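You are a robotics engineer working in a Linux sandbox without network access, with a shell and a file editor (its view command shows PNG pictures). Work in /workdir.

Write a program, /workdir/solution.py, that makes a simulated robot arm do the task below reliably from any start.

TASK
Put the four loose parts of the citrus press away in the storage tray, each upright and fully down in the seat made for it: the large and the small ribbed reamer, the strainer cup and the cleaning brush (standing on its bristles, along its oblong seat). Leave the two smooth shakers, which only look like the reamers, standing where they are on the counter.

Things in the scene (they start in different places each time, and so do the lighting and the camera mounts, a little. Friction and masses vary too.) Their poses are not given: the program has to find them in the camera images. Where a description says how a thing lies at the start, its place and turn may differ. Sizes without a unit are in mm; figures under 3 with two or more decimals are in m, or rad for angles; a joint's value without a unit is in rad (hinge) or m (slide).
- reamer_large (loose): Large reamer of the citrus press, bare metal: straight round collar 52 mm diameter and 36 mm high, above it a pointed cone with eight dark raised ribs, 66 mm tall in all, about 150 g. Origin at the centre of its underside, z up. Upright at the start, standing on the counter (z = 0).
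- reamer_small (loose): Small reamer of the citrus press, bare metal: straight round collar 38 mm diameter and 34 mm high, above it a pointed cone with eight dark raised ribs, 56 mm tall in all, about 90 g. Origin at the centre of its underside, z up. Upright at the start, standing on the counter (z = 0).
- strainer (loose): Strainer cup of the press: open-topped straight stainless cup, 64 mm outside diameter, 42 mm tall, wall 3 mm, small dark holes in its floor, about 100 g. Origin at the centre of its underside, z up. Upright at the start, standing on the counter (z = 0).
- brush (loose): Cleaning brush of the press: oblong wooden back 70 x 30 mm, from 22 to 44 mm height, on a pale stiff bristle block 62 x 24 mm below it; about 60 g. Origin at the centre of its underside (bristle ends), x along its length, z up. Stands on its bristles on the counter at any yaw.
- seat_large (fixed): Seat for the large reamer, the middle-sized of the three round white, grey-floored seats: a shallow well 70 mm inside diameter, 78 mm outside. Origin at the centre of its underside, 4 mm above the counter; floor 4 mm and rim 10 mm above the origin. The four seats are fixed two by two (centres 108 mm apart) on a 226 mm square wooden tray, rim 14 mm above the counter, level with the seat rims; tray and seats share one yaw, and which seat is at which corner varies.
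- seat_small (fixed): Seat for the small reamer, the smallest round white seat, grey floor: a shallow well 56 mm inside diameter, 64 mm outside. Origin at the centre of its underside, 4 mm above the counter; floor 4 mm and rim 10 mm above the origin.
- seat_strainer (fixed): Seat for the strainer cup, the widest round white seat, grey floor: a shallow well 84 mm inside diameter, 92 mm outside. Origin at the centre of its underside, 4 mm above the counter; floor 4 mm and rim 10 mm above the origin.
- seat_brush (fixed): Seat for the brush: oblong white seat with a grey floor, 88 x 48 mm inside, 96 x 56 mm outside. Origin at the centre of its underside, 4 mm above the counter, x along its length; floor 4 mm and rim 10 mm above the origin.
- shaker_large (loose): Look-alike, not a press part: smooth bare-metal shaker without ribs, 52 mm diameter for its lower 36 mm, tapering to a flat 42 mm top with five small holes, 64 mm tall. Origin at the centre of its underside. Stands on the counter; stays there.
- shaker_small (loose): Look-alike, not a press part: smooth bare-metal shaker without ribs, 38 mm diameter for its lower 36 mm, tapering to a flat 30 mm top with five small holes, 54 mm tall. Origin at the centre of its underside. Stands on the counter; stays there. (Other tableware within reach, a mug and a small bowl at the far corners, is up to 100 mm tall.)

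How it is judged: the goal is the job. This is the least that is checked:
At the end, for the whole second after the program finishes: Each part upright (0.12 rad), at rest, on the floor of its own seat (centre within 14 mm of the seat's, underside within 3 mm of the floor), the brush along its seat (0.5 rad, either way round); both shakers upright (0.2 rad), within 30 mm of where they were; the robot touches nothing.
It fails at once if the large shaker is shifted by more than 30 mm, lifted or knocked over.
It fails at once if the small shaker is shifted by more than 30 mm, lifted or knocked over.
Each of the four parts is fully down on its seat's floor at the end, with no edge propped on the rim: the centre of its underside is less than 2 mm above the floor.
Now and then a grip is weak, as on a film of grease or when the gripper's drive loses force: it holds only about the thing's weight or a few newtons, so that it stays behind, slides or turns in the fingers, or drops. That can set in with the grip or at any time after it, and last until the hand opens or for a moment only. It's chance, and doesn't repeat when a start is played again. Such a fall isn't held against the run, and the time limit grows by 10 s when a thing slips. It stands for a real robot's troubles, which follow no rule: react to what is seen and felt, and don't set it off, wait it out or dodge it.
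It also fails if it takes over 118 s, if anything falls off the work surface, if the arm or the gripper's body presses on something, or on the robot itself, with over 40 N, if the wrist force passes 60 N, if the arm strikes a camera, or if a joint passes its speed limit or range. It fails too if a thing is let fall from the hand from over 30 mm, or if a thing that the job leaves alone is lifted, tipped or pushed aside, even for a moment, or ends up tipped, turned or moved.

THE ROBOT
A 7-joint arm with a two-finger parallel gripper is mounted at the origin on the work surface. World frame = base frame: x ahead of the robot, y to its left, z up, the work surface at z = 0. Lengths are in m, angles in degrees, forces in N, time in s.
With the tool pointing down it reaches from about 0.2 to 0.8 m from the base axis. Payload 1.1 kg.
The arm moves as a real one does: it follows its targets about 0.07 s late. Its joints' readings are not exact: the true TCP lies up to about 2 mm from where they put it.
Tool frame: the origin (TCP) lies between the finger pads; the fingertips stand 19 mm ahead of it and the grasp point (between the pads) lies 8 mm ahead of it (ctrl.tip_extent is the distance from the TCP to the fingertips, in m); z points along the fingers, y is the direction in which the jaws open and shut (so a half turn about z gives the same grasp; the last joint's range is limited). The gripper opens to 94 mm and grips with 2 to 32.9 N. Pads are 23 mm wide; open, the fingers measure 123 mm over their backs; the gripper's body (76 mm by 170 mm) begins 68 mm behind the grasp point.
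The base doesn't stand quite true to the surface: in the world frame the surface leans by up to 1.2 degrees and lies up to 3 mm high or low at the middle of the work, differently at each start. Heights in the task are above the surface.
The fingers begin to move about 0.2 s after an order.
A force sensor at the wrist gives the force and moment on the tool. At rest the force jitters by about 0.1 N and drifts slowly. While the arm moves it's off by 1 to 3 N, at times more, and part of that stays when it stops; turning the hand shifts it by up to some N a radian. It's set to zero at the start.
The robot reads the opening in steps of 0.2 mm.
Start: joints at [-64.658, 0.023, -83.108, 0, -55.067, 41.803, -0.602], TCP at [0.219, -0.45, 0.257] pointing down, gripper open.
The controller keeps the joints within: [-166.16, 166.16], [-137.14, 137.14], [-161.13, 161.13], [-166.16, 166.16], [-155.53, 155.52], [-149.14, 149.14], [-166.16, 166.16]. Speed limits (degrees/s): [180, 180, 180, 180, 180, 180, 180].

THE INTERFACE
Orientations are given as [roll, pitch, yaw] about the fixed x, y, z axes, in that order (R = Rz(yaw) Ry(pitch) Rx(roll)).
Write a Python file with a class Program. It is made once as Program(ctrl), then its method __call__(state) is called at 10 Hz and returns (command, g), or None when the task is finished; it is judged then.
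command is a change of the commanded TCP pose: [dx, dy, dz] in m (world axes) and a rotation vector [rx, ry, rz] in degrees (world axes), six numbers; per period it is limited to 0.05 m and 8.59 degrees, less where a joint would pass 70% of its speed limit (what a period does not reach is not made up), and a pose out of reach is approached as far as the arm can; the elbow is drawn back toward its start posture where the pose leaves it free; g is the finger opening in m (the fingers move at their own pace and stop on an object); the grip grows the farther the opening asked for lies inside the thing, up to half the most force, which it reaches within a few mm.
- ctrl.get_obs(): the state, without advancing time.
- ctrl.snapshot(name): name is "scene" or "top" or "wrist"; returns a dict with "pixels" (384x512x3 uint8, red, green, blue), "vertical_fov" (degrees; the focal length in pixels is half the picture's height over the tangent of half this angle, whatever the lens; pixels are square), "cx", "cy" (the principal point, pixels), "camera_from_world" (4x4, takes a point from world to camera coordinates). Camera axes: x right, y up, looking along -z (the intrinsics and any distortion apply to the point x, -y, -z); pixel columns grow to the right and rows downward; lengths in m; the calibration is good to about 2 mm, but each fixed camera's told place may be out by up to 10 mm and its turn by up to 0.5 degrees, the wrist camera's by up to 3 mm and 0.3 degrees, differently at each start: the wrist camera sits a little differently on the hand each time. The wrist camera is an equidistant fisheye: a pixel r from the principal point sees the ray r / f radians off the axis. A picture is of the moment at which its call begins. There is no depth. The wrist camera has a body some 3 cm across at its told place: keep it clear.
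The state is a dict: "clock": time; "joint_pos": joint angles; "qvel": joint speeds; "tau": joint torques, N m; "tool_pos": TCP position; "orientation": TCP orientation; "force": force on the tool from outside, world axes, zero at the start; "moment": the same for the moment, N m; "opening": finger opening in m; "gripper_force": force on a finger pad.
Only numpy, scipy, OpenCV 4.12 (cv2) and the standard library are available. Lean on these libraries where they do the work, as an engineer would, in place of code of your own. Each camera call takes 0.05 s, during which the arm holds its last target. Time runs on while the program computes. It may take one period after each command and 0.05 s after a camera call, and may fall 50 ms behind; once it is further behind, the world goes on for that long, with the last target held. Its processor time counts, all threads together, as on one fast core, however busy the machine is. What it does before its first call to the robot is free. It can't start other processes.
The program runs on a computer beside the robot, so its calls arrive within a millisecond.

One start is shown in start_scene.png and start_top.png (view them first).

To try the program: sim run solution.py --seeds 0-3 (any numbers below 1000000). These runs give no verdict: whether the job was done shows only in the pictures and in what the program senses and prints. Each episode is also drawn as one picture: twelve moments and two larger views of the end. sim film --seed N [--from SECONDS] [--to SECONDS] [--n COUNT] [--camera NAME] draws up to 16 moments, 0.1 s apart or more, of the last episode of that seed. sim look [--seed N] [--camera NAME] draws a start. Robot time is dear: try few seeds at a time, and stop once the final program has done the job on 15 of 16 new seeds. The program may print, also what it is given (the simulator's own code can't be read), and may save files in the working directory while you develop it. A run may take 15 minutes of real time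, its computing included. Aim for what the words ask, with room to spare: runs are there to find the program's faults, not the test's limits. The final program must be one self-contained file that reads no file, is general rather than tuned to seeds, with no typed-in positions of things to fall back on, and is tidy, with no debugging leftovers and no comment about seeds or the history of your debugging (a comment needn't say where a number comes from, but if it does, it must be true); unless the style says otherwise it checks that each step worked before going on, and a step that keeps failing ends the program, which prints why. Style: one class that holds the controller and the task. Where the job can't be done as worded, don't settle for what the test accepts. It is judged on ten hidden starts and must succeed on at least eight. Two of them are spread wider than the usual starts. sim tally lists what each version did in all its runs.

View /workdir/start_scene.png

View /workdir/start_top.png

```bash
cd /workdir; ls -la; sim --help; sim run --help; sim look --help; sim film --help; nproc; python3 -V
```

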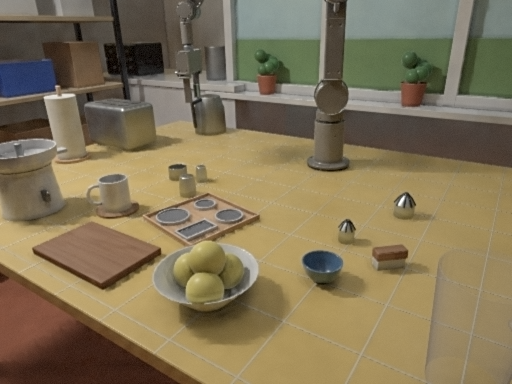

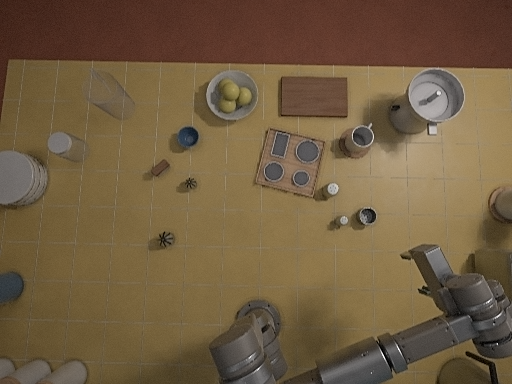

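```text
total 552
drwxr-xr-x  3 agent agent   4096 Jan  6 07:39 .
drwxr-xr-x 23 root  root    4096 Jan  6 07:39 ..
drwxr-xr-x  2 agent agent   4096 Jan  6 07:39 pics
-rw-r--r--  1 agent agent 270788 Jan  1  1970 start_scene.png
-rw-r--r--  1 agent agent 277947 Jan  1  1970 start_top.png
usage: sim [-h] {run,look,film,tally} ...

positional arguments:
  {run,look,film,tally}

options:
  -h, --help            show this help message and exit
usage: sim run [-h] [--seeds SEEDS] [--film] program

positional arguments:
  program

options:
  -h, --help     show this help message and exit
  --seeds SEEDS
  --film
usage: sim look [-h] [--seed SEED] [--camera CAMERA]

options:
  -h, --help       show this help message and exit
  --seed SEED
  --camera CAMERA
usage: sim film [-h] [--seed SEED] [--from START] [--to STOP] [--n N]
                [--camera CAMERA]

options:
  -h, --help       show this help message and exit
  --seed SEED
  --from START
  --to STOP
  --n N
  --camera CAMERA
4
Python 3.13.15
```

```bash
cd /workdir; for s in 1 2 3 4 5 6; do sim look --seed $s --camera top; done; sim look --seed 1 --camera wrist; sim look --seed 1; ls pics
```

```text
picture: /workdir/pics/look_1.png
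picture: /workdir/pics/look_2.png
picture: /workdir/pics/look_3.png
picture: /workdir/pics/look_4.png
picture: /workdir/pics/look_5.png
picture: /workdir/pics/look_6.png
picture: /workdir/pics/look_7.png
picture: /workdir/pics/look_8.png
look_1.png
look_2.png
look_3.png
look_4.png
look_5.png
look_6.png
look_7.png
look_8.png
```

```bash
cd /workdir; python3 -c "
import cv2,numpy as np
I=[cv2.imread(f'pics/look_{i}.png') for i in range(1,9)]
print([i.shape for i in I])
cv2.imwrite('m.png',np.vstack([np.hstack(I[0:3]),np.hstack(I[3:6])]))
"
```

View /workdir/m.png

View /workdir/pics/look_7.png

```text
[(384, 512, 3), (384, 512, 3), (384, 512, 3), (384, 512, 3), (384, 512, 3), (384, 512, 3), (384, 512, 3), (384, 512, 3)]
```

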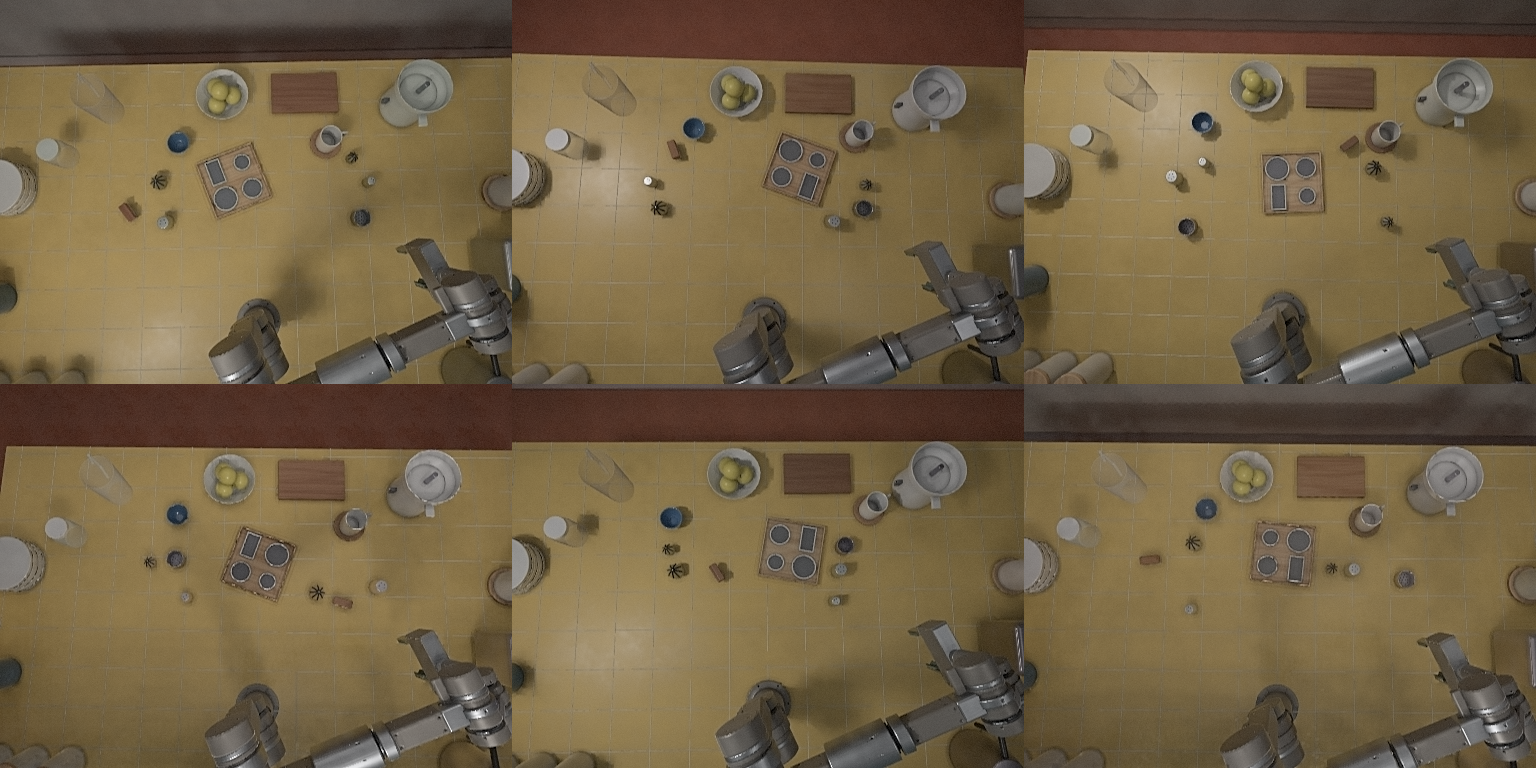

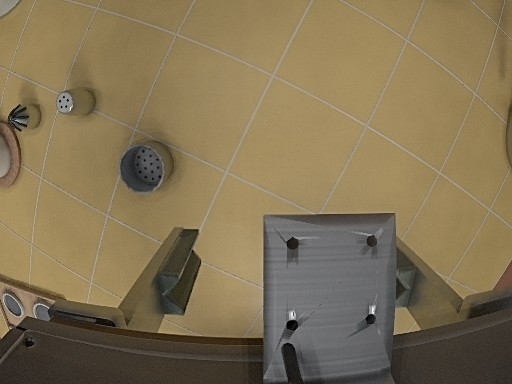

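```bash
cd /workdir; mkdir -p data; cat > probe.py <<'E'
import numpy as np, pickle, time
from scipy.spatial.transform import Rotation as R
class Program:
    def __init__(s,ctrl):
        s.c=ctrl; s.log=[]; s.g=s.run(); s.tr=[]
        print([a for a in dir(ctrl) if not a.startswith('_')], ctrl.tip_extent)
    def __call__(s,st):
        s.st=st; s.tr.append(st)
        try: return next(s.g)
        except StopIteration:
            pickle.dump((s.log,s.tr),open('data/probe_%d.pkl'%(int(s.log[0][2]['pixels'].sum())%100000),'wb')); return None
    def snap(s,n):
        s.log.append((n,s.c.get_obs(),s.c.snapshot(n)))
    def move(s,p,yaw):
        Rt=R.from_euler('xyz',[180,0,yaw],degrees=True)
        d=np.array(p)-s.p; r=(Rt*s.R.inv()).as_rotvec(degrees=True)
        n=int(max(np.linalg.norm(d)/0.025,np.linalg.norm(r)/5,2)*1.5)+1
        u=np.linspace(0,1,n+1); u=3*u*u-2*u**3
        for k in np.diff(u): yield np.r_[d*k,r*k],0.094
        s.p=np.array(p); s.R=Rt
        for k in range(4): yield np.zeros(6),0.094
        print(round(s.st['clock'],2),p,yaw,np.round(s.st['tool_pos'],4),np.round(s.st['orientation'],2),np.round(s.st['joint_pos'],1),np.round(s.st['force'],1))
    def run(s):
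        print(s.st)
        s.p=np.array(s.st['tool_pos']); s.R=R.from_euler('xyz',s.st['orientation'],degrees=True)
        for n in ('top','scene','wrist'):
            s.snap(n); d=s.log[-1][2]; print(n,{k:v for k,v in d.items() if k!='pixels'}); print(np.linalg.inv(d['camera_from_world']).round(4))
        y0=s.st['orientation'][2]
        T=np.eye(4);T[:3,:3]=s.R.as_matrix();T[:3,3]=s.p
        print(np.linalg.inv(T)@np.linalg.inv(d['camera_from_world']))
        yield np.zeros(6),0.094
E
sim run probe.py --seeds 1
```

```text
seed 1: ran (1.55 s)
  peaks (forces smoothed over 0.04 s; joint_speed as a share of its limit): {'wrist_N': 0.01, 'joint_speed': 0.0}
  printed:
    ['PlanningError', 'get_obs', 'snapshot', 'tip_extent'] 0.019
    {'clock': 0.0, 'joint_pos': array([-6.46587356e+01,  5.62506805e-02, -8.31658088e+01,  3.93529580e-03,
           -5.50795017e+01,  4.18038113e+01, -6.01940147e-01]), 'qvel': array([-0.10243815, -0.00969434,  0.11800386,  0.10713581,  0.07197178,
            0.0957848 ,  0.0580786 ]), 'tau': array([ 2.27080581e-01, -2.01784414e+01,  2.05685973e+01, -3.70039597e-01,
            1.37690419e+00, -1.24183568e-02,  7.65965527e-03]), 'tool_pos': array([ 0.21859107, -0.44922221,  0.2566763 ]), 'orientation': array([ 1.79994985e+02, -1.05325589e-01,  1.15943677e+02]), 'force': array([0., 0., 0.]), 'moment': array([ 0.00376188, -0.00860702,  0.00254647]), 'gripper_force': 0.0, 'opening': 0.09405}
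    top {'vertical_fov': 62.695107938387615, 'cx': 253.49388998132173, 'cy': 186.97022483370492, 'camera_from_world': array([[-0.01997229, -0.99979011, -0.00456596,  0.02982962],
           [ 0.99304475, -0.02036713,  0.11596252, -0.47784404],
           [-0.11603118, -0.00221816,  0.99324309, -1.1439311 ],
           [ 0.        ,  0.        ,  0.        ,  1.        ]])}
    [[-0.02    0.993  -0.116   0.3424]
     [-0.9998 -0.0204 -0.0022  0.0176]
     [-0.0046  0.116   0.9932  1.1917]
     [ 0.      0.      0.      1.    ]]
    scene {'vertical_fov': 52.96136876417788, 'cx': 256.62930106144574, 'cy': 192.30873625259133, 'camera_from_world': array([[-0.54161443,  0.84045308,  0.01710072,  0.23609042],
           [-0.32261615, -0.22660302,  0.91900484,  0.14018053],
           [ 0.77625552,  0.49222931,  0.3938752 , -1.42754425],
           [ 0.        ,  0.        ,  0.        ,  1.        ]])}
    [[-0.5416 -0.3226  0.7763  1.2812]
     [ 0.8405 -0.2266  0.4922  0.536 ]
     [ 0.0171  0.919   0.3939  0.4294]
     [ 0.      0.      0.      1.    ]]
    wrist {'vertical_fov': 65.70646984690485, 'cx': 255.92069820800077, 'cy': 191.98214433376165, 'camera_from_world': array([[-0.89885842, -0.43823782, -0.00107109,  0.01730544],
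           [ 0.4222584 , -0.86542427, -0.2697011 , -0.44584982],
           [ 0.11726627, -0.24287538,  0.96294349, -0.53047923],
           [ 0.        ,  0.        ,  0.        ,  1.        ]])}
    [[-0.8989  0.4223  0.1173  0.266 ]
     [-0.4382 -0.8654 -0.2429 -0.5071]
     [-0.0011 -0.2697  0.9629  0.3906]
     [ 0.      0.      0.      1.    ]]
    [[-8.36929046e-04 -9.63437627e-01 -2.67931406e-01 -7.25562653e-02]
     [-9.99999168e-01  1.06944738e-03 -7.21891846e-04  1.73433492e-02]
     [ 9.82036308e-04  2.67930579e-01 -9.63437720e-01 -1.34049658e-01]
     [ 0.00000000e+00  0.00000000e+00  0.00000000e+00  1.00000000e+00]]
seed 1 drawn, picture: /workdir/pics/film_1_1.png
1 run
```

```bash
cd /workdir; ls data; cat > t.py <<'E'
import pickle,glob,cv2,numpy as np
log,tr=pickle.load(open(glob.glob('data/probe*')[0],'rb'))
d=log[0][2]
def proj(d,P):
    M=d['camera_from_world'];c=P@M[:3,:3].T+M[:3,3];f=192/np.tan(np.radians(d['vertical_fov']/2))
    return np.stack([d['cx']+f*c[...,0]/-c[...,2],d['cy']-f*c[...,1]/-c[...,2]],-1)
x,y=np.meshgrid(np.arange(0.85,0.1,-0.001),np.arange(0.65,-0.65,-0.001),indexing='ij')
uv=proj(d,np.stack([x,y,x*0+.02],-1)).astype('f4')
cv2.imwrite('m.png',cv2.remap(d['pixels'],uv,None,cv2.INTER_CUBIC)[...,::-1])
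cv2.imwrite('m2.png',cv2.resize(log[1][2]['pixels'][:220,:300,::-1],None,fx=4,fy=4,interpolation=cv2.INTER_CUBIC))
E
python3 t.py
```

View /workdir/m.png

View /workdir/pics/film_1_1.png

```text
probe_57915.pkl
```

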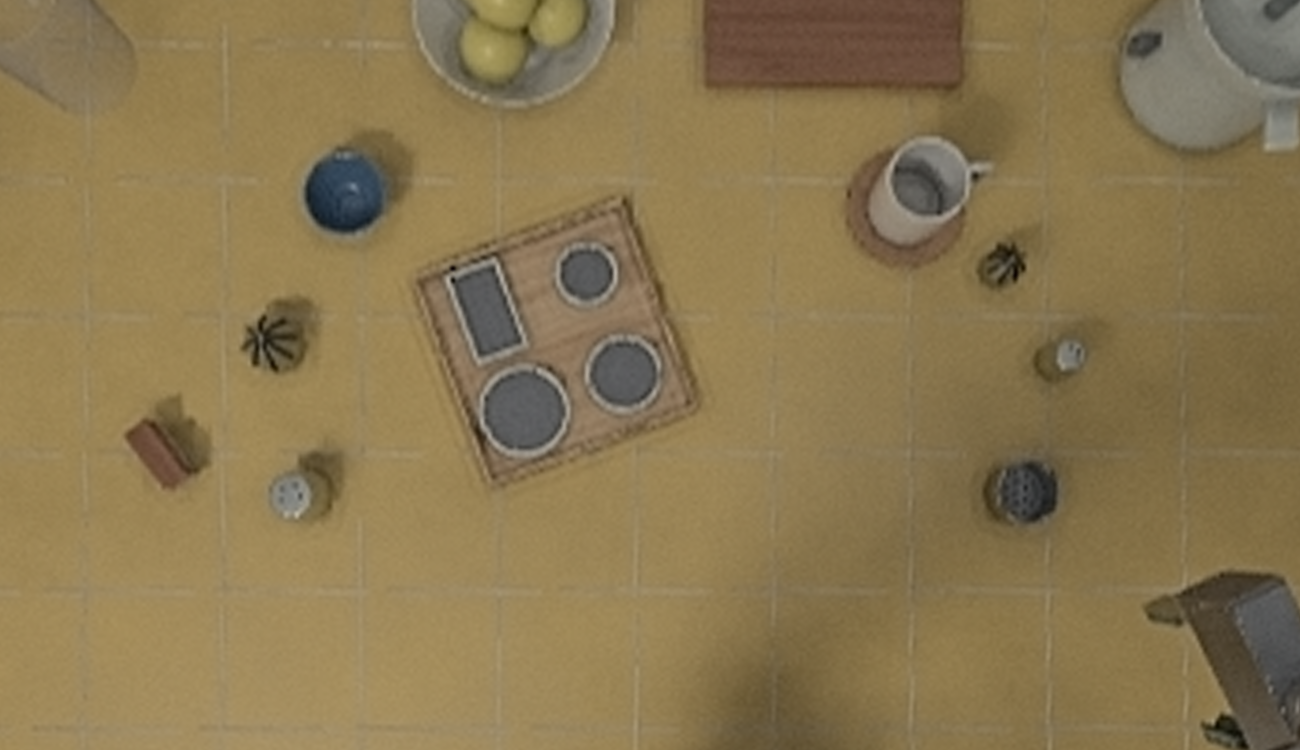

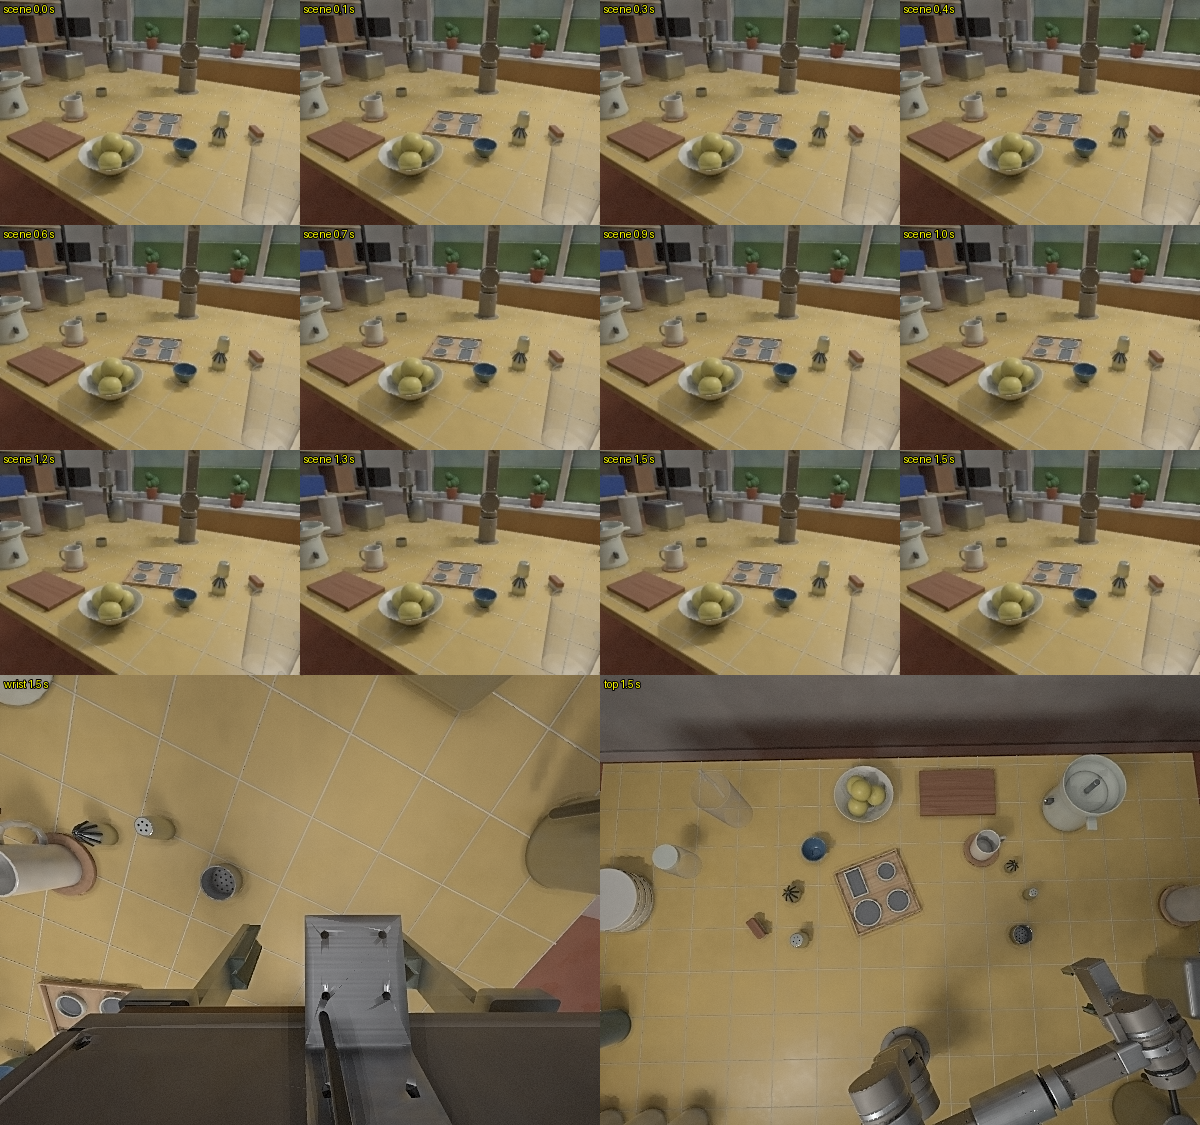

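```bash
cd /workdir; rm data/*; cat > probe.py <<'E'
import numpy as np, pickle, time, cv2
from scipy.spatial.transform import Rotation as R
def proj(d,P):
    M=d['camera_from_world'];c=P@M[:3,:3].T+M[:3,3];f=192/np.tan(np.radians(d['vertical_fov']/2))
    return np.stack([d['cx']+f*c[...,0]/-c[...,2],d['cy']-f*c[...,1]/-c[...,2]],-1)
def cands(d):
    x,y=np.meshgrid(np.arange(0.22,0.72,0.002),np.arange(-0.52,0.52,0.002),indexing='ij')
    I=cv2.remap(d['pixels'],proj(d,np.stack([x,y,x*0+.045],-1)).astype('f4'),None,cv2.INTER_CUBIC).astype('f4')
    I=cv2.GaussianBlur(I,(0,0),1)
    ch=I/I.sum(-1,keepdims=True); m=np.median(ch.reshape(-1,3),0)
    v=I.sum(-1)
    k=((np.linalg.norm(ch-m,axis=-1)>0.05)|(v<0.4*np.median(v))).astype('u1')
    k=cv2.morphologyEx(k,cv2.MORPH_CLOSE,np.ones((5,5)))
    n,l,st,c=cv2.connectedComponentsWithStats(k)
    o=[]
    for i in range(1,n):
        p=np.array([0.22+c[i,1]*.002,-.52+c[i,0]*.002])
        if (st[i,4]>70 and max(st[i,2:4])<44 or (st[i,4]>4000 and abs(p[1])<.2)) and p[0]<.67 and p[0]>.26: o.append(p)
    return sorted(o,key=lambda p:np.arctan2(p[1],p[0]))
class Program:
    def __init__(s,ctrl):
        s.c=ctrl; s.log=[]; s.g=s.run(); s.tr=[]
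    def __call__(s,st):
        s.st=st; s.tr.append(st)
        try: return next(s.g)
        except StopIteration:
            pickle.dump((s.log,s.tr),open('data/probe_%d.pkl'%(int(s.log[0][2]['pixels'].sum())%100000),'wb')); return None
    def snap(s,n):
        s.log.append((n,s.c.get_obs(),s.c.snapshot(n)))
    def move(s,p,yaw):
        Rt=R.from_euler('xyz',[180,0,yaw],degrees=True)
        d=np.array(p)-s.p; r=(Rt*s.R.inv()).as_rotvec(degrees=True)
        n=int(max(np.linalg.norm(d)/0.03,np.linalg.norm(r)/6,3)*1.5)+1
        u=np.linspace(0,1,n+1); u=3*u*u-2*u**3
        for k in np.diff(u): yield np.r_[d*k,r*k],0.094
        s.p=np.array(p); s.R=Rt
        e=[]
        for k in range(4):
            yield np.zeros(6),0.094
            e.append(np.round(1000*np.linalg.norm(s.st['tool_pos']-s.p),1))
        print(round(s.st['clock'],2),np.round(p,3),round(yaw),np.round(1000*(s.st['tool_pos']-p),1),np.array(e),np.round(s.st['orientation'],2),np.round(s.st['joint_pos'],0),np.round(s.st['force'],1))
    def run(s):
        s.p=np.array(s.st['tool_pos']); s.R=R.from_euler('xyz',s.st['orientation'],degrees=True)
        for n in ('top','scene','wrist'): s.snap(n)
        for p in cands(s.log[0][2]):
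            a=np.arctan2(p[1],p[0]); u=np.array([np.cos(a),np.sin(a)]); v=np.array([-u[1],u[0]])
            yield from s.move(np.r_[p-u*0.065-0.017*v,0.15],180+np.degrees(a))
            s.snap('wrist')
        yield from s.move(np.r_[p-u*0.02,0.15],180+np.degrees(a)-60)
        s.snap('wrist')
E
sim run probe.py --seeds 1,4,6 2>&1 || true
```

```text
seed 1: ran (14.4 s)
  peaks (forces smoothed over 0.04 s; joint_speed as a share of its limit): {'wrist_N': 1.41, 'joint_speed': 0.34}
  printed:
    1.45 [ 0.301 -0.333  0.15 ] 134 [ 0.3 -0.9  1.4] [1.6 1.8 2.  1.7] [-1.8000e+02  1.7000e-01  1.3424e+02] [ -49.   -6. -101.    0.  -54.   30.   -3.] [0.7 0.6 0.1]
    2.6 [ 0.431 -0.382  0.15 ] 140 [ 0.3 -0.1  1.7] [0.8 0.8 1.  1.7] [-180.      0.24  140.2 ] [-42.  14. -81.   0. -47.  37.  -2.] [ 0.1  0.9 -0.2]
    3.65 [ 0.517 -0.33   0.15 ] 149 [0.9 0.7 0.2] [1.2 1.2 1.2 1.2] [1.800e+02 4.000e-02 1.491e+02] [-33.  21. -74.   0. -45.  40.  -2.] [ 0.2  0.7 -0.1]
    6.0 [0.507 0.039 0.15 ] 186 [-0.1  0.3  1.8] [1.8 1.8 1.8 1.8] [-179.99    0.23 -173.56] [  4.   4. -92.   0. -51.  33.  -3.] [-0.1  0.9  0.1]
    6.95 [0.42  0.077 0.15 ] 193 [ 0.  -0.5  0.5] [0.9 0.7 0.8 0.8] [ 1.800e+02  2.000e-02 -1.674e+02] [  10.   -9. -104.    0.  -56.   29.   -3.] [0.5 1.4 0.1]
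    8.7 [0.458 0.321 0.15 ] 217 [-0.5 -0.   1. ] [1.1 1.  1.  1.1] [ 1.800e+02  1.100e-01 -1.432e+02] [ 34.  12. -84.   0. -48.  36.  -2.] [-0.1  1.4 -0.1]
    9.85 [0.321 0.294 0.15 ] 225 [ 0.8 -0.   0.4] [3.4 2.6 1.8 0.9] [ 1.8000e+02  7.0000e-02 -1.3519e+02] [  42.   -8. -103.    0.  -55.   30.   -3.] [-0.2  1.5  0.4]
    11.1 [0.372 0.43  0.15 ] 231 [-0.5 -0.7  1.5] [2.4 2.  1.7 1.7] [-1.8000e+02  1.4000e-01 -1.2914e+02] [ 49.  13. -82.   0. -47.  37.  -2.] [0.1 1.7 0.1]
    13.05 [0.387 0.475 0.15 ] 171 [ 0.1 -0.4  0.7] [0.7 0.9 0.8 0.8] [-1.7999e+02  9.0000e-02  1.7087e+02] [ 50.  20. -74.  -0. -45.  40.  60.] [0.2 1.  0.3]
seed 4: ran (12.15 s)
  peaks (forces smoothed over 0.04 s; joint_speed as a share of its limit): {'wrist_N': 1.25, 'joint_speed': 0.32}
  printed:
    1.55 [ 0.373 -0.409  0.15 ] 134 [0.2 0.2 0.8] [1.9 0.6 0.6 0.8] [1.8000e+02 7.0000e-02 1.3414e+02] [-48.  11. -85.   0. -48.  36.  -2.] [0.4 0.  0.2]
    3.1 [ 0.342 -0.198  0.15 ] 152 [ 0.8 -0.4  0.8] [2.5 2.1 1.7 1.2] [-1.8000e+02  1.5000e-01  1.5248e+02] [ -31.  -15. -109.    0.  -58.   28.   -3.] [ 0.5 -0.1  0.1]
    6.05 [0.48  0.266 0.15 ] 211 [-0.3 -0.1  1. ] [0.9 0.9 1.  1.1] [ 1.800e+02  1.000e-01 -1.492e+02] [ 28.  10. -86.   0. -48.  36.  -2.] [ 1.3  0.3 -0.2]
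    7.3 [0.343 0.22  0.15 ] 215 [ 0.7 -0.2  0.4] [3.3 2.5 1.7 0.9] [ 1.8000e+02  6.0000e-02 -1.4485e+02] [  32.  -13. -107.    0.  -57.   29.   -3.] [2.  0.  0.3]
    8.75 [0.473 0.356 0.15 ] 219 [-0.5 -0.5  1.7] [2.2 1.9 1.7 1.8] [-1.8000e+02  1.6000e-01 -1.4138e+02] [ 36.  17. -78.   0. -46.  39.  -2.] [ 1.3  0.  -0.4]
    10.8 [0.498 0.397 0.15 ] 159 [ 0.1 -0.4  0.7] [0.7 0.7 0.8 0.8] [-1.7998e+02  9.0000e-02  1.5858e+02] [ 38.  24. -70.  -0. -44.  42.  60.] [ 0.5 -0.2  0.2]
seed 6: ran (11.75 s)
  peaks (forces smoothed over 0.04 s; joint_speed as a share of its limit): {'wrist_N': 1.15, 'joint_speed': 0.33}
  printed:
    1.65 [ 0.407 -0.436  0.15 ] 135 [0.2 0.1 0.6] [0.9 0.4 0.5 0.7] [1.800e+02 6.000e-02 1.347e+02] [-47.  18. -77.   0. -46.  39.  -2.] [-0.6  0.1  0.3]
    3.0 [ 0.434 -0.264  0.15 ] 151 [ 0.9 -0.1  0.6] [2.6 2.  1.5 1.1] [-1.8000e+02  1.2000e-01  1.5069e+02] [-32.   4. -92.   0. -51.  33.  -3.] [-0.4 -0.1  0.1]
    4.65 [ 0.485 -0.041  0.15 ] 177 [-0.3  0.2  0.7] [2.4 1.4 0.9 0.7] [1.8000e+02 7.0000e-02 1.7726e+02] [ -5.   0. -96.   0. -52.  32.  -3.] [-1.1 -0.4 -0. ]
    6.7 [0.529 0.268 0.15 ] 209 [-0.1  0.2  0.6] [0.7 0.7 0.7 0.7] [ 1.8000e+02  9.0000e-02 -1.5144e+02] [ 26.  17. -78.   0. -46.  39.  -2.] [-1.4 -0.4 -0.3]
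    8.35 [0.307 0.259 0.15 ] 223 [ 0.5 -0.1  0.7] [2.4 1.8 1.4 0.9] [-1.8000e+02  1.1000e-01 -1.3748e+02] [  39.  -14. -108.    0.  -57.   28.   -3.] [-1.3 -0.7  0.2]
    10.4 [0.329 0.302 0.15 ] 163 [-0.3 -0.7  0.6] [2.8 1.8 1.3 1. ] [-1.7998e+02  8.0000e-02  1.6250e+02] [  42.   -6. -102.   -0.  -54.   30.   59.] [-1.1 -0.   0.2]
seed 1 drawn, picture: /workdir/pics/film_4_1.png
seed 4 drawn, picture: /workdir/pics/film_4_4.png
seed 6 drawn, picture: /workdir/pics/film_4_6.png
3 run
```

```bash
cd /workdir; cat > t.py <<'E'
import pickle,glob,cv2,numpy as np
for k,f in enumerate(sorted(glob.glob('data/probe*'))):
    log,tr=pickle.load(open(f,'rb'))
    I=[l[2]['pixels'][...,::-1] for l in log[3:]]
    I+= [I[0]*0]*(-len(I)%3)
    cv2.imwrite(f'm{k}.png',np.vstack([np.hstack(I[i:i+3]) for i in range(0,len(I),3)])); print(f,len(log),log[2][2]['vertical_fov'])
E
python3 t.py
```

View /workdir/m0.png

View /workdir/m1.png

View /workdir/m2.png

```text
data/probe_25399.pkl 9 65.70646984690485
data/probe_57915.pkl 12 65.70646984690485
data/probe_92940.pkl 9 65.70646984690485
```

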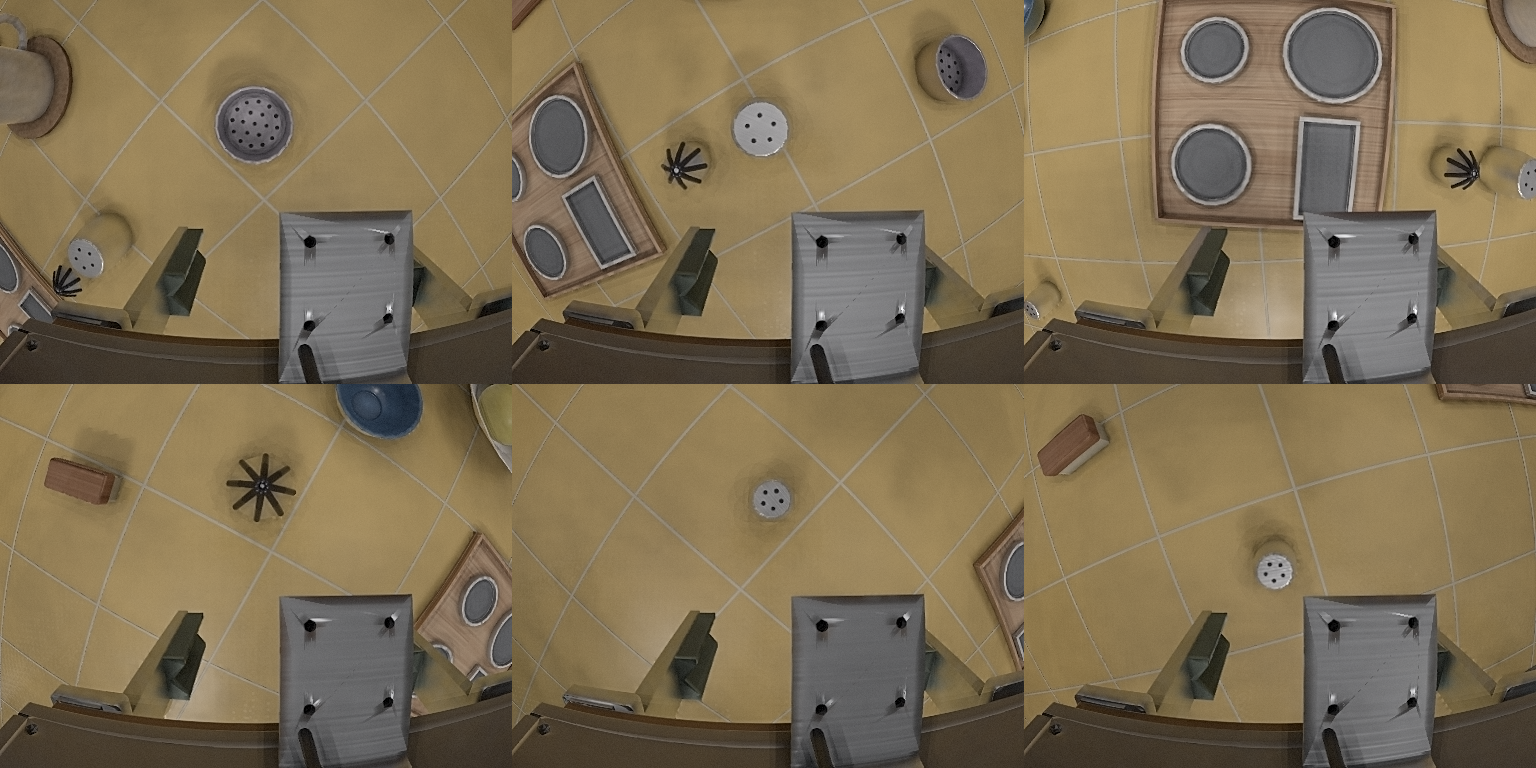

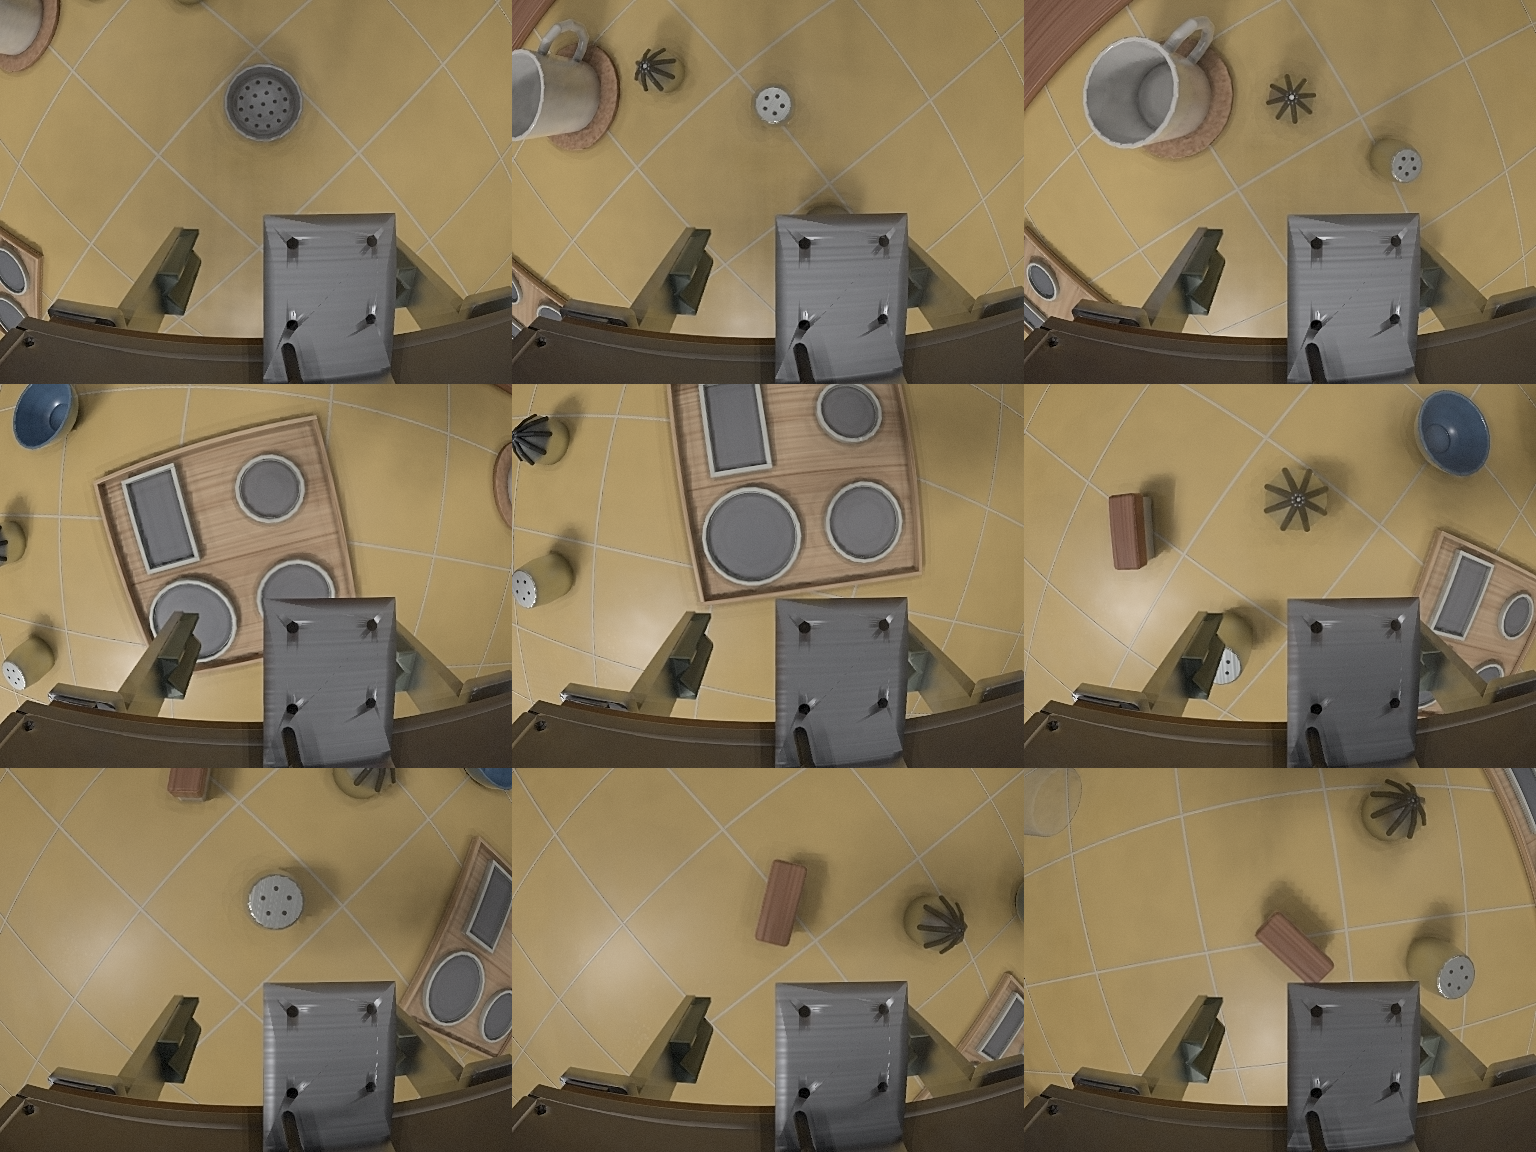

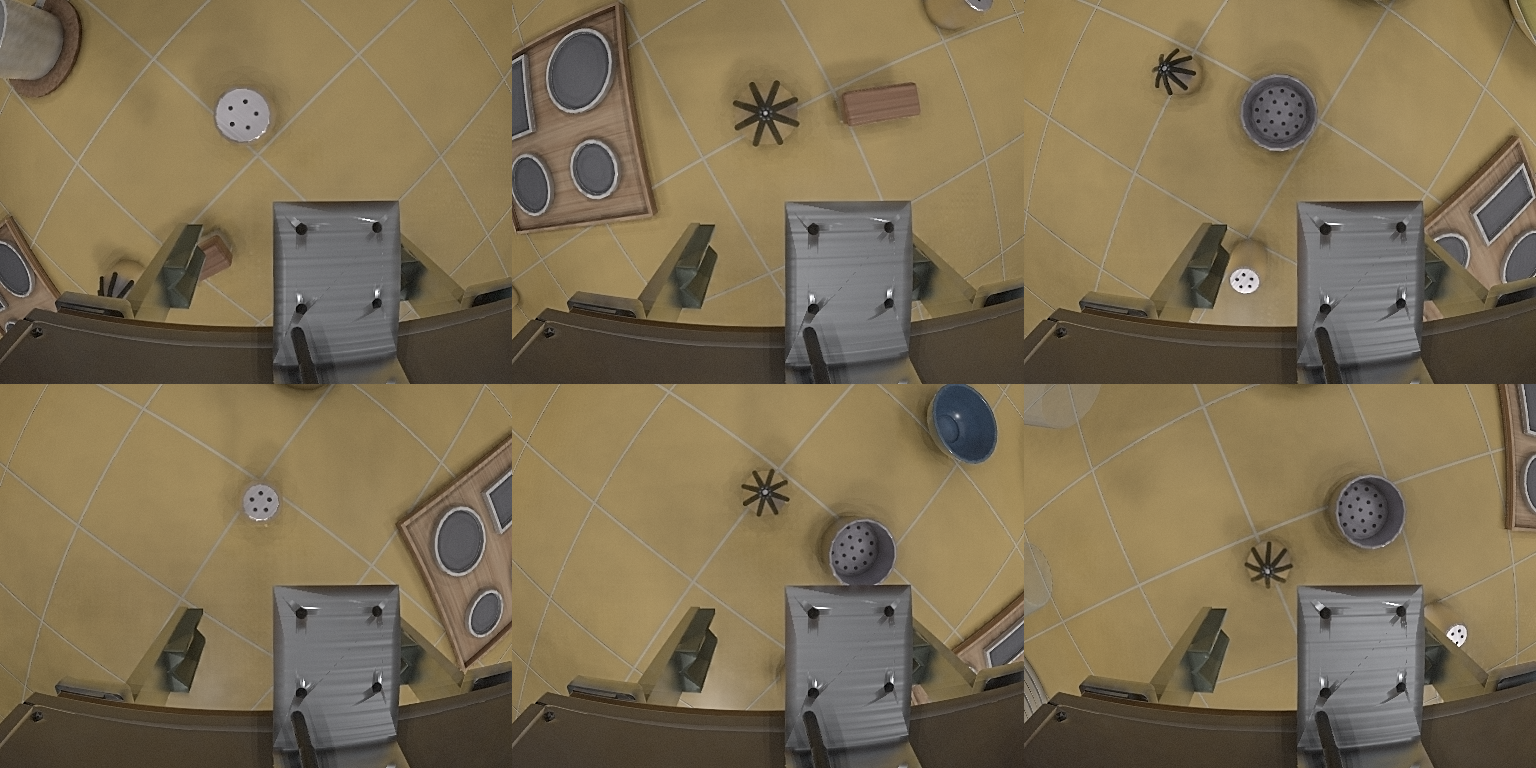

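```bash
cd /workdir; cat > t.py <<'E'
import pickle,glob,cv2,numpy as np
L=[pickle.load(open(f,'rb'))[0] for f in sorted(glob.glob('data/probe*'))]
def proj(d,P):
    M=d['camera_from_world'];c=P@M[:3,:3].T+M[:3,3];f=192/np.tan(np.radians(d['vertical_fov']/2))
    r=np.hypot(c[...,0],c[...,1]);k=f*np.arctan2(r,-c[...,2])/r
    return np.stack([d['cx']+k*c[...,0],d['cy']-k*c[...,1]],-1)
o=[]
for (a,b,z) in [(0,3,.003),(1,3,.003),(2,5,.003),(0,6,.036),(1,8,.036),(2,4,.036),(1,5,.034),(2,7,.034),(1,10,.044),(0,4,.064)]:
    d=L[a][b][2];c=np.linalg.inv(d['camera_from_world'])[:3,3]
    x,y=np.meshgrid(c[0]-np.arange(-.05,.05,.00025*4/3),c[1]-np.arange(-.05,.05,.00025*4/3),indexing='ij')
    o.append(cv2.remap(d['pixels'],proj(d,np.stack([x,y,x*0+z],-1)).astype('f4'),None,cv2.INTER_CUBIC)[:300,:300,::-1])
cv2.imwrite('m.png',np.vstack([np.hstack(o[:5]),np.hstack(o[5:])]))
E
python3 t.py; sim film --seed 1 --from 6.9 --to 7.0 --n 1 --camera scene
```

View /workdir/m.png

```text
picture: /workdir/pics/part_0_1.png
```

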